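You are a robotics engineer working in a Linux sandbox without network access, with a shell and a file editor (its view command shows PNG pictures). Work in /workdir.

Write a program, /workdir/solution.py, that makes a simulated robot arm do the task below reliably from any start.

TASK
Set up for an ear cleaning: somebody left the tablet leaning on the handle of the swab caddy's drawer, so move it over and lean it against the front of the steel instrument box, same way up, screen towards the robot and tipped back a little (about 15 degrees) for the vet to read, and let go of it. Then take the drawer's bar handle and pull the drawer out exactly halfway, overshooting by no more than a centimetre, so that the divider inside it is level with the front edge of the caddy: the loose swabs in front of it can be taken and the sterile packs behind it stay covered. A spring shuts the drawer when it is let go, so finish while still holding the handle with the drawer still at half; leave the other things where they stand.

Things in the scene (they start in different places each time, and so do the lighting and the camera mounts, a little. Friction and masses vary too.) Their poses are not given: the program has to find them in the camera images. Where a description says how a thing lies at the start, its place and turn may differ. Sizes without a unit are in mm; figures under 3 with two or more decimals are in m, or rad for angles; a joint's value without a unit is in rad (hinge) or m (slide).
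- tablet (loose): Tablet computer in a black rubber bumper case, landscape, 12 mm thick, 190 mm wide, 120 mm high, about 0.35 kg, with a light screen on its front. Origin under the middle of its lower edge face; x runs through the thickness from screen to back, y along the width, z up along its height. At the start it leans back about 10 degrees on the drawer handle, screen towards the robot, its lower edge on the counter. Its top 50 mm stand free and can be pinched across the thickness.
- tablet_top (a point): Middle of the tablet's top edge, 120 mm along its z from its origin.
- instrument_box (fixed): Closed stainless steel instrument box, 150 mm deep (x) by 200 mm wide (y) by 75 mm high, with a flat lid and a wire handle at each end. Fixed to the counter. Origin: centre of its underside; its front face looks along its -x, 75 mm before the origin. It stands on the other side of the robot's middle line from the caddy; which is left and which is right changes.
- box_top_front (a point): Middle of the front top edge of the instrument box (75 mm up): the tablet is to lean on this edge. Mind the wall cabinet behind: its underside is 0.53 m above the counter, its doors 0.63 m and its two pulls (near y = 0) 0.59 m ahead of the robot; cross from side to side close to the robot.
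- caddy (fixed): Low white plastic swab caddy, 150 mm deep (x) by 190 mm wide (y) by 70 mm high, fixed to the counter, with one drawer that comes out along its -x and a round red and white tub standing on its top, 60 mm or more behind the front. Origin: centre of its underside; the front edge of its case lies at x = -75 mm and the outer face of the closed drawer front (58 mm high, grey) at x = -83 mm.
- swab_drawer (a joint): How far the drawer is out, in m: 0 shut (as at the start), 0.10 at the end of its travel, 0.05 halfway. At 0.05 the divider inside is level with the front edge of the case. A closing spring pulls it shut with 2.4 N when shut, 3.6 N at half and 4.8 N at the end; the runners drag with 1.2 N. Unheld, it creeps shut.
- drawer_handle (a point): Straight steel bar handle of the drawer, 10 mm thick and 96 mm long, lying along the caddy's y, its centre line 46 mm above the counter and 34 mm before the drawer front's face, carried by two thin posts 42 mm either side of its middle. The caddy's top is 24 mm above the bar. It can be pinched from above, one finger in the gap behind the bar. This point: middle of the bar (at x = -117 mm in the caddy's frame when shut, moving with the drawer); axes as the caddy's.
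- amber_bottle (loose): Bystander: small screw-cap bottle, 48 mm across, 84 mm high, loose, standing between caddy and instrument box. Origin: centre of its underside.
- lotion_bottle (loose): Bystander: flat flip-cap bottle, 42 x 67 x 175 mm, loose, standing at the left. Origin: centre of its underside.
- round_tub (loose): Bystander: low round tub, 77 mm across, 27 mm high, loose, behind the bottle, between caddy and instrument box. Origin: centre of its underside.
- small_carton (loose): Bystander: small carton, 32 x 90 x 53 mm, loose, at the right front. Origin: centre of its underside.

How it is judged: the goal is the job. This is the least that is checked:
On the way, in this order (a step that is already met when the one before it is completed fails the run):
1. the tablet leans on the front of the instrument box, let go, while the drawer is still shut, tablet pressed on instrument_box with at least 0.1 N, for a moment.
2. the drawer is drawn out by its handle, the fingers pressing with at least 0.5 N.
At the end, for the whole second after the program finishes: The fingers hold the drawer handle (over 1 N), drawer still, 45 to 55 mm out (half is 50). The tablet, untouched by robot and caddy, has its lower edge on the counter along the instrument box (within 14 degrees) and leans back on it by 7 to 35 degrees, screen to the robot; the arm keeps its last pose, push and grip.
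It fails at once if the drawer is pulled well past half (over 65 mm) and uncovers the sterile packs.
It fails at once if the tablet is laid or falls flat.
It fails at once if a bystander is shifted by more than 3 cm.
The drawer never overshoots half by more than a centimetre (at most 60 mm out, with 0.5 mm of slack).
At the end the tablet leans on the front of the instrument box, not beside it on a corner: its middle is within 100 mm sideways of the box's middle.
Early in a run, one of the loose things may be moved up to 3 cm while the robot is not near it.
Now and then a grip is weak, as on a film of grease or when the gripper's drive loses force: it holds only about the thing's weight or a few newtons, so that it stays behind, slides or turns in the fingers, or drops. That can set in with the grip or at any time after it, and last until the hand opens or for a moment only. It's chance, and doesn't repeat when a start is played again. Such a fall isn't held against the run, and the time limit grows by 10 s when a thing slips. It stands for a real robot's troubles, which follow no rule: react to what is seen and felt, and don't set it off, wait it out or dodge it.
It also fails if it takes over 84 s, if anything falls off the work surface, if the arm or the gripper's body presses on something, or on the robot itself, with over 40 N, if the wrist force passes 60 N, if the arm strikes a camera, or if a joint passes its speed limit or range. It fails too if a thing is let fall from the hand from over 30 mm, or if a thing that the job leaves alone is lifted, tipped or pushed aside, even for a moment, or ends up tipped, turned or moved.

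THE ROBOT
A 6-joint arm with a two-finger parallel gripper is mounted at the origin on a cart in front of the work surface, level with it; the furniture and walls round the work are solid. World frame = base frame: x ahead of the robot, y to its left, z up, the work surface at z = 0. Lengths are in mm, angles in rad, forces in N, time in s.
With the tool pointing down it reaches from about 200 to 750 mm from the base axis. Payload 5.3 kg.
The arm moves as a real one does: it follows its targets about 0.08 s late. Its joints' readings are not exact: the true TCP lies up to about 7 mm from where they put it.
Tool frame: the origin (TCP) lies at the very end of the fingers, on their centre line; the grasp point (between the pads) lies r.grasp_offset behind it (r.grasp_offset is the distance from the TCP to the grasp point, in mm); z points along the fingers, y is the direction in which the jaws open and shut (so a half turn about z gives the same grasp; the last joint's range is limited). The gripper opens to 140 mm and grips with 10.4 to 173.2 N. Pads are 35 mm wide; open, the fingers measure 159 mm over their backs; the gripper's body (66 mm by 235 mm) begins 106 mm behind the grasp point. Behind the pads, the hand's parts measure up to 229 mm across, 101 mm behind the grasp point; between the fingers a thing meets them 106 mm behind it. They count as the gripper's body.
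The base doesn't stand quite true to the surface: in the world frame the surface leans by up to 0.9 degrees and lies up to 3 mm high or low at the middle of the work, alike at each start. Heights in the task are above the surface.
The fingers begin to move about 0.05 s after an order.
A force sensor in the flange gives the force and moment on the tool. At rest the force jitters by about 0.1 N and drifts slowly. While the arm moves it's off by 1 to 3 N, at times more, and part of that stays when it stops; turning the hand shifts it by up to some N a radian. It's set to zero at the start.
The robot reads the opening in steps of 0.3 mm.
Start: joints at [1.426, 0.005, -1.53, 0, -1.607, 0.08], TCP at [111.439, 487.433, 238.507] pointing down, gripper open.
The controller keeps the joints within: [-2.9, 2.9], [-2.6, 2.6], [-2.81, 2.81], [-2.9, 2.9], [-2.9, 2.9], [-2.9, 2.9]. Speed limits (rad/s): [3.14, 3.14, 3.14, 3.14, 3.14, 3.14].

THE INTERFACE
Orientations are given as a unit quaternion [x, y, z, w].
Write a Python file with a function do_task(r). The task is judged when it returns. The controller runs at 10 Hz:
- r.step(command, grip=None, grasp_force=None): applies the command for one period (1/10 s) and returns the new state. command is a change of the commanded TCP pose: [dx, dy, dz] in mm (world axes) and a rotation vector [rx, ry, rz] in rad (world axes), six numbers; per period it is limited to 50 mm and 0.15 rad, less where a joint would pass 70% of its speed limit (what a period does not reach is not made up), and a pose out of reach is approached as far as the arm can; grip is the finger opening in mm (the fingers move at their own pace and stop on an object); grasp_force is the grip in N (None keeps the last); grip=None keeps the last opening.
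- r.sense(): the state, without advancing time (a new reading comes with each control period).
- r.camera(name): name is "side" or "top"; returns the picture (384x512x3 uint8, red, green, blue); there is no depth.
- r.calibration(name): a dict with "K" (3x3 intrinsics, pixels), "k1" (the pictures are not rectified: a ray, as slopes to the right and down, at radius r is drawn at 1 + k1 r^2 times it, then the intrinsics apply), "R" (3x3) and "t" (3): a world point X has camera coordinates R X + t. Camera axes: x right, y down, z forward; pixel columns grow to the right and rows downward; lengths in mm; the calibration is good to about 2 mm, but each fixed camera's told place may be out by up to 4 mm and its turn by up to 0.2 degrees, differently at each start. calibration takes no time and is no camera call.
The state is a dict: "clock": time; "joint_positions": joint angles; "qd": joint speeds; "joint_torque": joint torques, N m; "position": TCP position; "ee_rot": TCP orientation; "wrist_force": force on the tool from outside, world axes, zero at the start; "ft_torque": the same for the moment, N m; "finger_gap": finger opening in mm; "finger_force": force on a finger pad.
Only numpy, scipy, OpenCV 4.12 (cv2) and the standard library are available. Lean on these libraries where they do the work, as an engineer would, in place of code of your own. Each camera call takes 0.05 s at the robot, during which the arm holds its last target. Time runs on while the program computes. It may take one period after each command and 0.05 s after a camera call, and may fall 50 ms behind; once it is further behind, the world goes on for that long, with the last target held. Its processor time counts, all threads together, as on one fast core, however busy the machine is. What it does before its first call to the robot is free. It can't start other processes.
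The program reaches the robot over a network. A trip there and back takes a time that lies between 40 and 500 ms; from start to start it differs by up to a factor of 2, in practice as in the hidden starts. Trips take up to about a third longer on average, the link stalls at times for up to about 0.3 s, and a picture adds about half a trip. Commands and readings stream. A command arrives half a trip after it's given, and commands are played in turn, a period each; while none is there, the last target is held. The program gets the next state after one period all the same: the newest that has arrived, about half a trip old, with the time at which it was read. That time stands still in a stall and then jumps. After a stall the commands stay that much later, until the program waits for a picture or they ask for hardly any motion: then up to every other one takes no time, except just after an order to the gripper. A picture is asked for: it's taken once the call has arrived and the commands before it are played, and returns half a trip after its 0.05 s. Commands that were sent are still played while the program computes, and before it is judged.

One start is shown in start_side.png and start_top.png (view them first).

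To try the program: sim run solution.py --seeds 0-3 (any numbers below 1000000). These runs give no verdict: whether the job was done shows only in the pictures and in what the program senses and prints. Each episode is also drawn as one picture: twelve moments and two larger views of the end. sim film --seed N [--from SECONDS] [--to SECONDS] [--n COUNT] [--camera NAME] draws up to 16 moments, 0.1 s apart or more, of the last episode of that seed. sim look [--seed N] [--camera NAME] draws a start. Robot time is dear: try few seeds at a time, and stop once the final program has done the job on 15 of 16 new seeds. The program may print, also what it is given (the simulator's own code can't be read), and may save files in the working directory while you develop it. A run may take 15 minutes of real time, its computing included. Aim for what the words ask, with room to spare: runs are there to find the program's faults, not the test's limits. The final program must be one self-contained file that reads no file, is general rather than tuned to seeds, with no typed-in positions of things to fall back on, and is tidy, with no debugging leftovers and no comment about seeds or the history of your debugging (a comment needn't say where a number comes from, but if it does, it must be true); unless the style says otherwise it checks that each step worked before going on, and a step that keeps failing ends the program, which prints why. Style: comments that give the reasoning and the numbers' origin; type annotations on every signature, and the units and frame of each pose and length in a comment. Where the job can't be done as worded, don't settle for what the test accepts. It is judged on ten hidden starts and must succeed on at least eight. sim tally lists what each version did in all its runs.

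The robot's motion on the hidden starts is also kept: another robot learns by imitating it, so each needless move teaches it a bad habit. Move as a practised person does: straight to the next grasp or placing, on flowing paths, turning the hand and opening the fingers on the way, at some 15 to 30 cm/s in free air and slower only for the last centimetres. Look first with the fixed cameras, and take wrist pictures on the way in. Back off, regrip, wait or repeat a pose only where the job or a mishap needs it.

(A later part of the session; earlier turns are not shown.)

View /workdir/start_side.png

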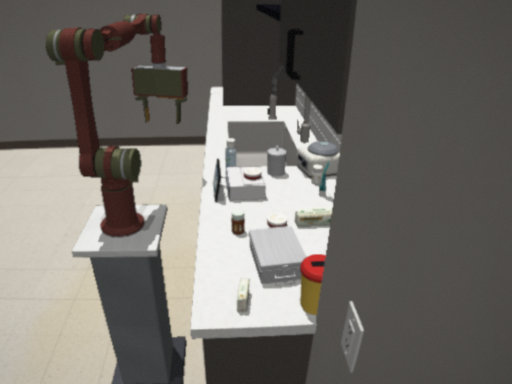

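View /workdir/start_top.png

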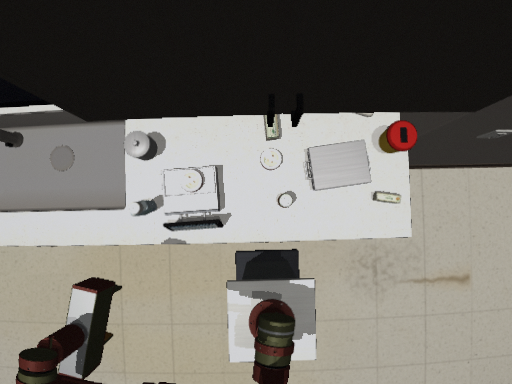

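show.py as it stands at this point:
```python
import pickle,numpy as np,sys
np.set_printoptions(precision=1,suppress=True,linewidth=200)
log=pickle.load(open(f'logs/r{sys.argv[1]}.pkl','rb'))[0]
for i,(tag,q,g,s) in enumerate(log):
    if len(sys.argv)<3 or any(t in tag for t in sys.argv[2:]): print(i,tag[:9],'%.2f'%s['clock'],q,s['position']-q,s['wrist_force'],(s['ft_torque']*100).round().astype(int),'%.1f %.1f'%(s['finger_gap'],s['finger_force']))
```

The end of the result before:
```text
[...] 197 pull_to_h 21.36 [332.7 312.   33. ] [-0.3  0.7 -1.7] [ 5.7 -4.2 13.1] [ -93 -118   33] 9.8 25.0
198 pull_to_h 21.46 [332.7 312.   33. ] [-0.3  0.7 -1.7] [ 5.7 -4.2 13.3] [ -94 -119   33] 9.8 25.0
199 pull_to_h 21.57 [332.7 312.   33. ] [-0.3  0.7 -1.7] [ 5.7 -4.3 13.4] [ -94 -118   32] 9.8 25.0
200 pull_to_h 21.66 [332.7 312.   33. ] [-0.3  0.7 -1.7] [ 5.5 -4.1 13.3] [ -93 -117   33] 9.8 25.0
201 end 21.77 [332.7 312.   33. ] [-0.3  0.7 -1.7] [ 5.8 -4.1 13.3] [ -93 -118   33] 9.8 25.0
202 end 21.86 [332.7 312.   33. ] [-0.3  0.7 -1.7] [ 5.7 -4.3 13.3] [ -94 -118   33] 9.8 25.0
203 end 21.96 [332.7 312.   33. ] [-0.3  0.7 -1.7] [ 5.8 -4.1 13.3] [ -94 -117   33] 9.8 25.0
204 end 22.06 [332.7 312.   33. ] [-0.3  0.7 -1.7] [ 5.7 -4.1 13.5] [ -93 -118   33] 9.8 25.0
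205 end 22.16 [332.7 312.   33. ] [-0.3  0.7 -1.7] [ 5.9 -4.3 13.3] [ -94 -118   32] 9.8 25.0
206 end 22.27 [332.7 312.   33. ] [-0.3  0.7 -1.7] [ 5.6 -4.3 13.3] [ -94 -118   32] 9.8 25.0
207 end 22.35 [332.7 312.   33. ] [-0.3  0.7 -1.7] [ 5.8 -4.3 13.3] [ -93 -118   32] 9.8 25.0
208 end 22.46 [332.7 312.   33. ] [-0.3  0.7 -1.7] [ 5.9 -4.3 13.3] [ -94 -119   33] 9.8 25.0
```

```bash
cd /workdir; python3 show.py 1 carry fresh set_down pinch | head -170
```

View /workdir/pics/film_14_8.png

```text
51 carry_to_ 5.90 [ 469.9 -299.7   88.9] [0.7 0.7 3.1] [-8.9  6.1 -0.3] [ 14 -11 -11] 64.0 0.0
52 carry_to_ 6.01 [ 469.9 -299.7   88.9] [0.4 0.7 0.7] [-9.   5.7  0.3] [ 13 -13 -12] 64.0 0.0
53 carry_to_ 6.11 [ 469.9 -299.7   88.9] [0.5 0.6 0.5] [-8.6  5.7  0.7] [ 12 -12 -12] 55.6 0.0
54 carry_to_ 6.21 [ 469.9 -299.7   88.9] [0.4 0.6 0.5] [-8.9  5.5  0.3] [  7  -7 -11] 29.2 0.2
55 carry_to_ 6.31 [ 469.9 -299.7   88.9] [0.1 0.4 0.4] [-12.2   2.1   2.8] [-104  138   38] 15.6 35.2
56 carry_to_ 6.41 [ 469.9 -299.7   88.9] [0.1 0.3 0.4] [-12.2   2.6   3.1] [-87 133  37] 15.6 35.2
57 carry_to_ 6.51 [ 469.9 -299.7   88.9] [0.1 0.2 0.4] [-11.9   2.8   3.2] [-86 132  35] 15.6 35.2
58 carry_to_ 6.61 [ 469.9 -299.7   88.9] [0.1 0.2 0.4] [-12.    3.    3.1] [-85 131  36] 15.6 35.2
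59 carry_to_ 6.70 [ 469.9 -299.7   88.9] [0.1 0.2 0.4] [-12.    2.9   3.1] [-85 132  35] 15.6 35.2
60 carry_to_ 6.81 [ 469.9 -299.7   88.9] [0.1 0.2 0.4] [-11.9   3.1   3.1] [-85 132  35] 15.6 35.2
61 carry_to_ 6.90 [ 469.9 -299.7   88.9] [0.1 0.2 0.4] [-12.1   2.9   3.1] [-85 132  36] 15.6 35.2
62 carry_to_ 7.01 [ 469.9 -299.7   88.9] [0.1 0.2 0.4] [-11.9   2.7   3.2] [-85 132  36] 15.6 35.2
63 carry_to_ 7.11 [ 469.9 -299.7   88.9] [0.1 0.2 0.4] [-11.8   3.    3.3] [-85 133  37] 15.6 35.2
64 take_fres 7.20 [ 469.9 -299.7   88.9] [0.1 0.2 0.4] [-12.    2.7   3.2] [-86 132  38] 15.6 35.2
65 take_fres 7.30 [ 469.9 -299.7   88.9] [0.1 0.2 0.4] [-12.    2.8   3. ] [-86 133  37] 15.6 35.2
66 take_fres 7.41 [ 470.  -299.6   90.9] [-0.   0.2 -1.6] [-8.7  4.8  0.9] [  6 -13 -10] 22.8 0.0
67 take_fres 7.51 [ 470.1 -299.6   91.6] [-0.   0.2 -2.3] [-8.9  5.8  0.5] [ 15 -15 -13] 27.3 0.0
68 carry_to_ 7.61 [ 470.1 -299.6   91.6] [-0.1  0.2 -2.3] [-8.9  6.   0.5] [ 16 -13 -12] 27.9 0.0
69 carry_to_ 7.71 [ 470.1 -299.6   91.6] [-0.   0.2 -2.3] [-8.7  5.9  0.6] [ 14 -13 -12] 27.9 0.0
70 carry_to_ 7.81 [ 470.1 -299.6   91.6] [-0.1  0.2 -2.3] [-8.6  5.8  0.5] [ 14 -15 -12] 19.8 0.0
71 carry_to_ 7.91 [ 470.1 -299.6   91.6] [-0.7 -0.4 -2.1] [-9.1  3.5  1.2] [-57  34  31] 15.6 32.1
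72 carry_to_ 8.01 [ 470.1 -299.6   91.6] [-1.  -0.4 -2.1] [-7.7  1.7  2.1] [-99  -6  33] 15.6 32.0
73 carry_to_ 8.11 [ 470.1 -299.6   91.6] [-1.3 -0.3 -1.7] [-8.9  2.5 -0.5] [-75  19  26] 15.6 31.6
74 carry_to_ 8.21 [ 470.1 -299.6   91.6] [-1.5 -0.2 -1.4] [-9.8  3.6 -1.9] [-57  37  25] 15.6 31.4
75 carry_to_ 8.31 [ 470.1 -299.6   91.6] [-1.5 -0.1 -1.1] [-10.8   4.1  -2.5] [-40  56  23] 15.6 31.2
76 carry_to_ 8.40 [ 470.1 -299.6   91.6] [-1.5 -0.1 -1. ] [-11.2   4.4  -3. ] [-29  69  22] 15.6 31.1
77 carry_to_ 8.51 [ 470.1 -299.6   91.6] [-1.5 -0.2 -0.8] [-12.3   4.1  -3.2] [-38  94  30] 15.3 31.5
78 carry_to_ 8.61 [ 470.1 -299.6   91.6] [-1.4 -0.2 -0.6] [-12.7   4.5  -3.4] [-32 101  29] 15.3 31.5
79 carry_to_ 8.71 [ 470.1 -299.6   91.6] [-1.4 -0.2 -0.5] [-13.    4.4  -3.7] [-29 107  28] 15.3 31.4
80 carry_to_ 8.81 [ 470.1 -299.6   91.6] [-1.3 -0.3 -0.4] [-13.1   4.9  -3.7] [-25 111  28] 15.3 31.4
81 take_fres 8.91 [ 470.1 -299.6   91.6] [-1.2 -0.3 -0.4] [-13.4   4.6  -3.7] [-27 110  28] 15.3 31.4
82 take_fres 9.01 [ 470.1 -299.6   91.6] [-1.2 -0.3 -0.3] [-13.3   4.6  -3.7] [-28 109  29] 15.3 31.4
83 take_fres 9.11 [ 470.1 -299.6   91.6] [-1.1 -0.3 -0.3] [-13.3   4.5  -3.8] [-25 115  28] 15.3 31.5
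84 take_fres 9.21 [ 470.1 -299.6   91.6] [-1.1 -0.4 -0.3] [-13.4   4.5  -3.5] [-26 112  28] 15.3 31.5
85 take_fres 9.31 [ 470.1 -299.6   91.6] [-0.3 -0.4  0.3] [-8.3  6.2  0.4] [ 16 -14 -11] 22.4 0.0
86 take_fres 9.40 [ 470.1 -299.6   91.6] [ 0.3 -0.3  0.8] [-8.6  5.9  0.1] [ 15 -14 -11] 27.3 0.0
87 carry_to_ 9.51 [ 470.1 -299.6   91.6] [ 0.5 -0.2  1.2] [-8.4  5.6  0.4] [ 14 -13 -12] 27.9 0.0
88 carry_to_ 9.61 [ 470.1 -299.6   91.6] [ 0.6 -0.2  1.3] [-8.4  5.8  0.5] [ 13 -14 -11] 27.9 0.0
89 carry_to_ 9.71 [ 470.1 -299.6   91.6] [ 0.6 -0.2  1.3] [-8.3  5.7  0.4] [ 13 -14 -10] 19.8 0.0
90 carry_to_ 9.81 [ 470.1 -299.6   91.6] [ 0.5 -0.3  1.3] [-11.8   3.1  -0.3] [-58  99  28] 14.6 33.0
91 carry_to_ 9.91 [ 469.5 -300.    95.4] [ 1.1  0.1 -2.4] [-12.3   3.1  -0.3] [-57 103  28] 14.6 33.0
92 carry_to_ 10.01 [ 468.9 -300.4   99.3] [ 1.7  0.4 -6.3] [-12.2   3.1  -0.4] [-58 101  28] 14.6 33.0
93 carry_to_ 10.10 [ 468.3 -300.7  103.2] [ 2.   1.  -9.7] [-11.1   3.4  -3.5] [-51  70  27] 14.6 32.4
94 carry_to_ 10.21 [ 467.8 -301.1  106.2] [ 1.8  1.6 -9.3] [-10.2   3.9  -4.4] [-39  35  19] 14.3 31.4
95 carry_to_ 10.31 [ 467.6 -301.2  107.5] [ 2.   1.7 -6.6] [-9.3  4.1 -4.7] [-36  14  12] 14.0 31.4
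96 carry_to_ 10.41 [ 467.6 -301.2  107.6] [ 1.8  1.7 -2.9] [-9.3  4.9 -4.3] [-26   9  12] 14.0 31.7
97 carry_to_ 10.51 [ 467.6 -301.2  107.6] [ 1.3  1.2 -0.2] [-8.6  5.1 -3.7] [-21   2   6] 13.6 31.7
98 carry_to_ 10.61 [ 467.6 -301.2  107.6] [0.8 0.6 0.7] [-8.8  5.3 -4.4] [-19   1   5] 13.6 31.9
99 carry_to_ 10.69 [ 461.7 -299.   107.7] [ 6.3 -1.9  0.7] [-9.   5.3 -4.4] [-9 -2  1] 13.3 31.8
100 carry_to_ 10.81 [ 452.4 -295.3  107.7] [15.3 -5.9  0.7] [-9.3  5.2 -4.2] [-11   7   5] 13.3 32.1
101 carry_to_ 10.91 [ 439.5 -289.4  107.8] [ 27.5 -12.7   2.6] [-6.6  3.8 -3.3] [-43 -38   5] 13.3 32.0
102 carry_to_ 11.01 [ 425.1 -281.4  107.8] [ 34.5 -17.8   4. ] [-7.6  3.7 -3. ] [-32 -33   0] 12.7 32.5
103 carry_to_ 11.11 [ 411.1 -271.9  107.9] [ 37.  -21.6   3. ] [-7.4  5.3 -4.1] [ -4 -47 -11] 12.3 33.0
104 carry_to_ 11.21 [ 398.2 -261.   107.9] [ 36.5 -25.8   2.9] [-7.8  4.9 -3.5] [-10 -31 -11] 12.3 33.4
105 carry_to_ 11.31 [ 386.7 -248.6  108. ] [ 33.7 -29.8   3.1] [-8.2  6.7 -3.3] [-11 -24 -12] 12.3 33.4
106 carry_to_ 11.40 [ 376.8 -234.8  108. ] [ 31.  -34.5   3.2] [-7.8  5.2 -4.8] [-15 -19 -12] 12.3 33.4
107 carry_to_ 11.51 [ 368.6 -220.   108. ] [ 24.8 -38.1   3.3] [-7.9  4.5 -4.7] [-23 -11 -10] 12.3 33.4
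108 carry_to_ 11.61 [ 362.2 -204.3  108. ] [ 19.6 -42.    3.4] [-9.2  5.8 -4.2] [-18 -10 -12] 12.3 33.4
109 carry_to_ 11.70 [ 357.4 -188.1  108. ] [ 15.7 -45.7   3.4] [-9.   6.1 -5. ] [-15  -6 -13] 12.3 33.4
110 carry_to_ 11.81 [ 354.1 -171.4  108. ] [ 11.4 -46.5   3.4] [-8.3  6.4 -4. ] [-16  -4 -13] 12.3 33.4
111 carry_to_ 11.91 [ 352.1 -154.6  108. ] [  8.8 -48.    3.5] [-8.5  7.1 -3.3] [-15  -3 -13] 12.3 33.4
112 carry_to_ 12.01 [ 351.  -137.6  108. ] [  7.2 -49.    3.5] [-6.7  5.4 -4.4] [-14  -2 -14] 12.3 33.4
113 carry_to_ 12.11 [ 350.7 -120.6  108. ] [  5.4 -49.4   3.5] [-7.7  7.2 -5.3] [-14   1 -14] 12.3 33.4
114 carry_to_ 12.21 [ 351.  -103.6  108. ] [  3.4 -49.4   3.5] [-7.7  7.3 -3.1] [-16   1 -13] 12.3 33.4
115 carry_to_ 12.31 [351.8 -86.7 108. ] [  1.9 -49.2   3.5] [-7.3  7.  -4.2] [-16   2 -14] 12.3 33.4
116 carry_to_ 12.40 [352.9 -69.7 108. ] [  0.9 -50.5   3.5] [-7.5  6.6 -3.2] [-16   2 -15] 12.3 33.4
117 carry_to_ 12.51 [354.3 -52.8 108. ] [  0.2 -48.9   3.5] [-8.4  7.7 -2.1] [-17   1 -14] 12.3 33.4
118 carry_to_ 12.61 [355.8 -35.8 108. ] [ -0.3 -48.7   3.5] [-7.7  7.7 -3.8] [-17  -1 -15] 12.3 33.4
119 carry_to_ 12.71 [357.4 -18.9 108. ] [ -0.6 -48.5   3.5] [-7.9  6.6 -3. ] [-18  -1 -15] 12.3 33.4
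120 carry_to_ 12.81 [359.1  -2.  107.9] [ -1.  -48.3   3.5] [-7.1  7.8 -4.3] [-16  -6 -14] 12.3 33.4
121 carry_to_ 12.91 [360.8  14.9 107.9] [ -2.4 -48.2   3.3] [-6.2  7.3 -3.4] [-14 -11 -15] 12.3 33.4
122 carry_to_ 13.01 [362.7  31.8 107.9] [ -4.4 -48.2   2.3] [-7.9  6.1 -3.2] [-20   1 -14] 12.3 33.4
123 carry_to_ 13.11 [364.7  48.7 107.8] [ -4.6 -48.2   2.4] [-7.3  8.5 -3.5] [-19 -10 -15] 12.3 33.4
124 carry_to_ 13.20 [367.   65.5 107.7] [ -5.2 -49.5   2.6] [-7.6  8.  -3. ] [-21 -10 -16] 12.3 33.4
125 carry_to_ 13.30 [369.7  82.3 107.5] [ -5.9 -49.4   2.8] [-6.8  8.6 -3.6] [-20 -14 -16] 12.3 33.4
126 carry_to_ 13.41 [373.2  98.9 107.3] [ -6.9 -47.7   3. ] [-7.4  7.3 -4.3] [-20 -19 -15] 12.3 33.4
127 carry_to_ 13.51 [377.3 114.2 107.1] [ -8.4 -46.3   3.3] [-7.1  7.8 -3.3] [-22 -24 -15] 12.3 33.4
128 carry_to_ 13.61 [381.2 126.3 106.8] [ -9.3 -41.7   3.6] [-7.   7.3 -3.8] [-21 -30 -16] 12.3 33.4
129 carry_to_ 13.70 [384.6 134.8 106.5] [ -9.2 -35.2   3.8] [-7.   7.8 -5. ] [-18 -37 -16] 12.3 33.4
130 carry_to_ 13.81 [387.6 141.4 106.3] [ -7.7 -26.1   3.8] [-5.6  7.9 -3.7] [-15 -48 -17] 12.3 33.4
131 carry_to_ 13.90 [390.9 147.6 106.1] [ -7.4 -22.    3.8] [-6.1  8.9 -3.8] [-11 -59 -19] 12.0 33.3
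132 carry_to_ 14.01 [393.9 152.9 105.8] [ -6.9 -18.6   3.8] [-5.7  7.6 -3.3] [-24 -62 -16] 12.0 33.3
133 carry_to_ 14.11 [396.1 156.1 105.7] [ -6.2 -14.6   3.2] [-6.   7.6 -3. ] [-26 -65 -14] 12.0 33.3
134 carry_to_ 14.21 [397.5 156.8 105.6] [-4.7 -8.6  2.3] [-5.8  8.3 -2.8] [-22 -72 -16] 12.0 33.3
135 carry_to_ 14.31 [398.7 156.8 105.6] [-3.5 -3.2  1.3] [-6.1  8.4 -3.5] [-18 -81 -18] 12.0 33.3
136 carry_to_ 14.41 [399.9 156.7 105.6] [-3.  -0.4  0.6] [-6.3  8.8 -3.5] [-18 -83 -18] 12.0 33.3
137 carry_to_ 14.51 [401.1 156.6 105.6] [-3.1  0.4  0.4] [-6.4  8.6 -3.9] [-23 -80 -17] 12.0 33.3
138 carry_to_ 14.61 [402.3 156.6 105.6] [-3.3  0.8  0.4] [-6.2  8.5 -3.5] [-25 -79 -15] 12.0 33.3
139 carry_to_ 14.71 [403.5 156.5 105.6] [-3.5  1.3  0.4] [-6.1  8.5 -3.3] [-25 -79 -15] 12.0 33.3
140 carry_to_ 14.81 [404.7 156.4 105.6] [-3.7  1.8  0.5] [-6.1  8.1 -3.5] [-25 -80 -16] 12.0 33.3
141 carry_to_ 14.91 [405.9 156.4 105.6] [-3.8  2.2  0.5] [-6.6  8.6 -3.1] [-26 -80 -16] 12.0 33.3
142 carry_to_ 15.01 [407.1 156.3 105.6] [-3.8  2.2  0.5] [-6.4  7.8 -3.2] [-25 -79 -16] 12.0 33.3
143 carry_to_ 15.10 [408.3 156.3 105.6] [-3.8  1.9  0.5] [-6.6  7.4 -3. ] [-27 -78 -16] 12.0 33.3
144 carry_to_ 15.21 [409.4 156.2 105.6] [-3.5  1.5  0.5] [-6.5  7.7 -3.6] [-25 -80 -16] 12.0 33.3
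145 carry_to_ 15.31 [410.6 156.1 105.6] [-3.4  1.3  0.5] [-6.5  8.4 -3.9] [-27 -80 -15] 12.0 33.3
146 carry_to_ 15.40 [411.8 156.1 105.6] [-3.5  1.2  0.5] [-6.   8.2 -3.4] [-24 -80 -16] 12.0 33.3
147 carry_to_ 15.51 [413.  156.  105.6] [-3.4  1.2  0.5] [-6.   8.2 -3.4] [-27 -80 -14] 12.0 33.3
148 carry_to_ 15.61 [414.2 155.9 105.6] [-3.4  1.2  0.4] [-6.4  8.  -3.7] [-26 -79 -15] 12.0 33.3
149 carry_to_ 15.71 [415.4 155.9 105.6] [-3.4  1.3  0.4] [-6.8  8.1 -3.7] [-26 -80 -17] 12.0 33.3
150 carry_to_ 15.81 [416.6 155.8 105.6] [-3.5  1.4  0.4] [-6.4  8.5 -3.8] [-26 -80 -17] 12.0 33.3
151 carry_to_ 15.91 [417.8 155.7 105.6] [-3.5  1.5  0.4] [-6.9  8.7 -3.8] [-25 -81 -18] 12.0 33.3
152 carry_to_ 16.01 [419.  155.7 105.6] [-3.6  1.   0.4] [-8.7  8.8 -3. ] [  4 -23 -15] 12.3 33.5
153 carry_to_ 16.10 [420.2 155.6 105.6] [-4.3  1.   0.4] [-10.8   9.6  -2.9] [ 28  39 -20] 12.3 33.8
154 set_down 16.21 [416.5 155.8 104.9] [0.1 0.8 0.9] [-13.5  10.6  -3. ] [ 54 119 -23] 12.3 34.2
155 set_down 16.31 [412.8 156.  104.3] [4.3 0.5 1.5] [-15.3  11.9  -2.7] [ 79 176 -28] 12.3 34.6
156 set_down 16.41 [410.2 156.1 103.8] [7.1 0.4 1.9] [-16.   11.4  -1.7] [ 77 195 -28] 12.3 34.7
157 set_down 16.51 [409.4 156.2 103.6] [ 6.6 -0.3  1.8] [-9.  10.  -0.6] [ 45  13 -27] 12.3 33.7
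158 set_down 16.61 [409.4 156.2 102.4] [ 3.2 -2.1  2.1] [-6.2  7.3 -3. ] [-47 -78 -10] 12.0 33.7
159 set_down 16.71 [409.4 156.2 101.2] [ 1.3 -2.2  2.6] [-6.5  8.3 -3.1] [-27 -77 -15] 12.0 33.7
160 set_down 16.81 [409.4 156.2 100. ] [ 0.6 -1.6  3.4] [-6.4  8.2 -2.8] [-25 -78 -16] 12.0 33.7
161 set_down 16.91 [409.4 156.2  98.8] [ 0.5 -1.1  3.6] [-5.9  8.1 -3.4] [-24 -79 -16] 12.0 33.7
162 set_down 17.01 [409.4 156.2  97.6] [ 0.3 -0.7  3.7] [-6.2  8.  -2.9] [-26 -79 -15] 12.0 33.7
163 set_down 17.11 [409.4 156.2  96.4] [ 0.3 -0.4  3.9] [-6.1  7.9 -2.3] [-29 -77 -13] 12.0 33.7
164 set_down 17.21 [409.4 156.2  95.2] [ 0.3 -0.3  4.1] [-6.2  7.8 -1.1] [-42 -69 -10] 12.0 33.8
165 set_down 17.31 [409.4 156.2  94. ] [ 0.5 -0.2  4.5] [-5.7  6.3  0.1] [-54 -60  -3] 12.0 33.9
166 set_down 17.41 [409.4 156.2  92.8] [ 0.6 -0.2  4.9] [-5.9  5.2  1.5] [-67 -50   5] 12.0 34.0
167 set_down 17.51 [409.4 156.2  97.7] [ 0.7 -0.2 -0.8] [-5.3  3.7  3.8] [-95 -39  15] 12.0 34.1
168 set_down 17.61 [409.4 156.2  97.7] [ 1.  -0.2 -1.3] [-4.1 -1.1 12.6] [-219  -30   43] 12.0 34.5
169 set_down 17.71 [409.4 156.2  97.7] [ 1.1 -0.2 -1.4] [-3.7 -2.2 14. ] [-248  -28   50] 12.0 34.5
210 pinch_bar 22.16 [ 427.9 -247.5   33. ] [-0.   0.3  2.9] [-8.3  5.3 -0.1] [  3   5 -10] 29.6 0.0
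211 pinch_bar 22.26 [ 427.9 -247.5   33. ] [-0.   0.3  0.8] [-8.1  5.2  0.1] [  3   6 -10] 29.6 0.0
212 pinch_bar 22.36 [ 427.9 -247.5   33. ] [0.1 0.2 0.4] [-8.3  5.   0.5] [  1   5 -11] 27.6 0.0
213 pinch_bar 22.46 [ 427.9 -247.5   33. ] [0.1 0.2 0.4] [-8.3  4.9  0.4] [  2   5 -10] 24.7 0.0
214 pinch_bar 22.56 [ 427.9 -247.5   33. ] [-0.1  0.1  0.4] [-15.2   0.1   2.1] [-117  175  -12] 21.8 3.6
```

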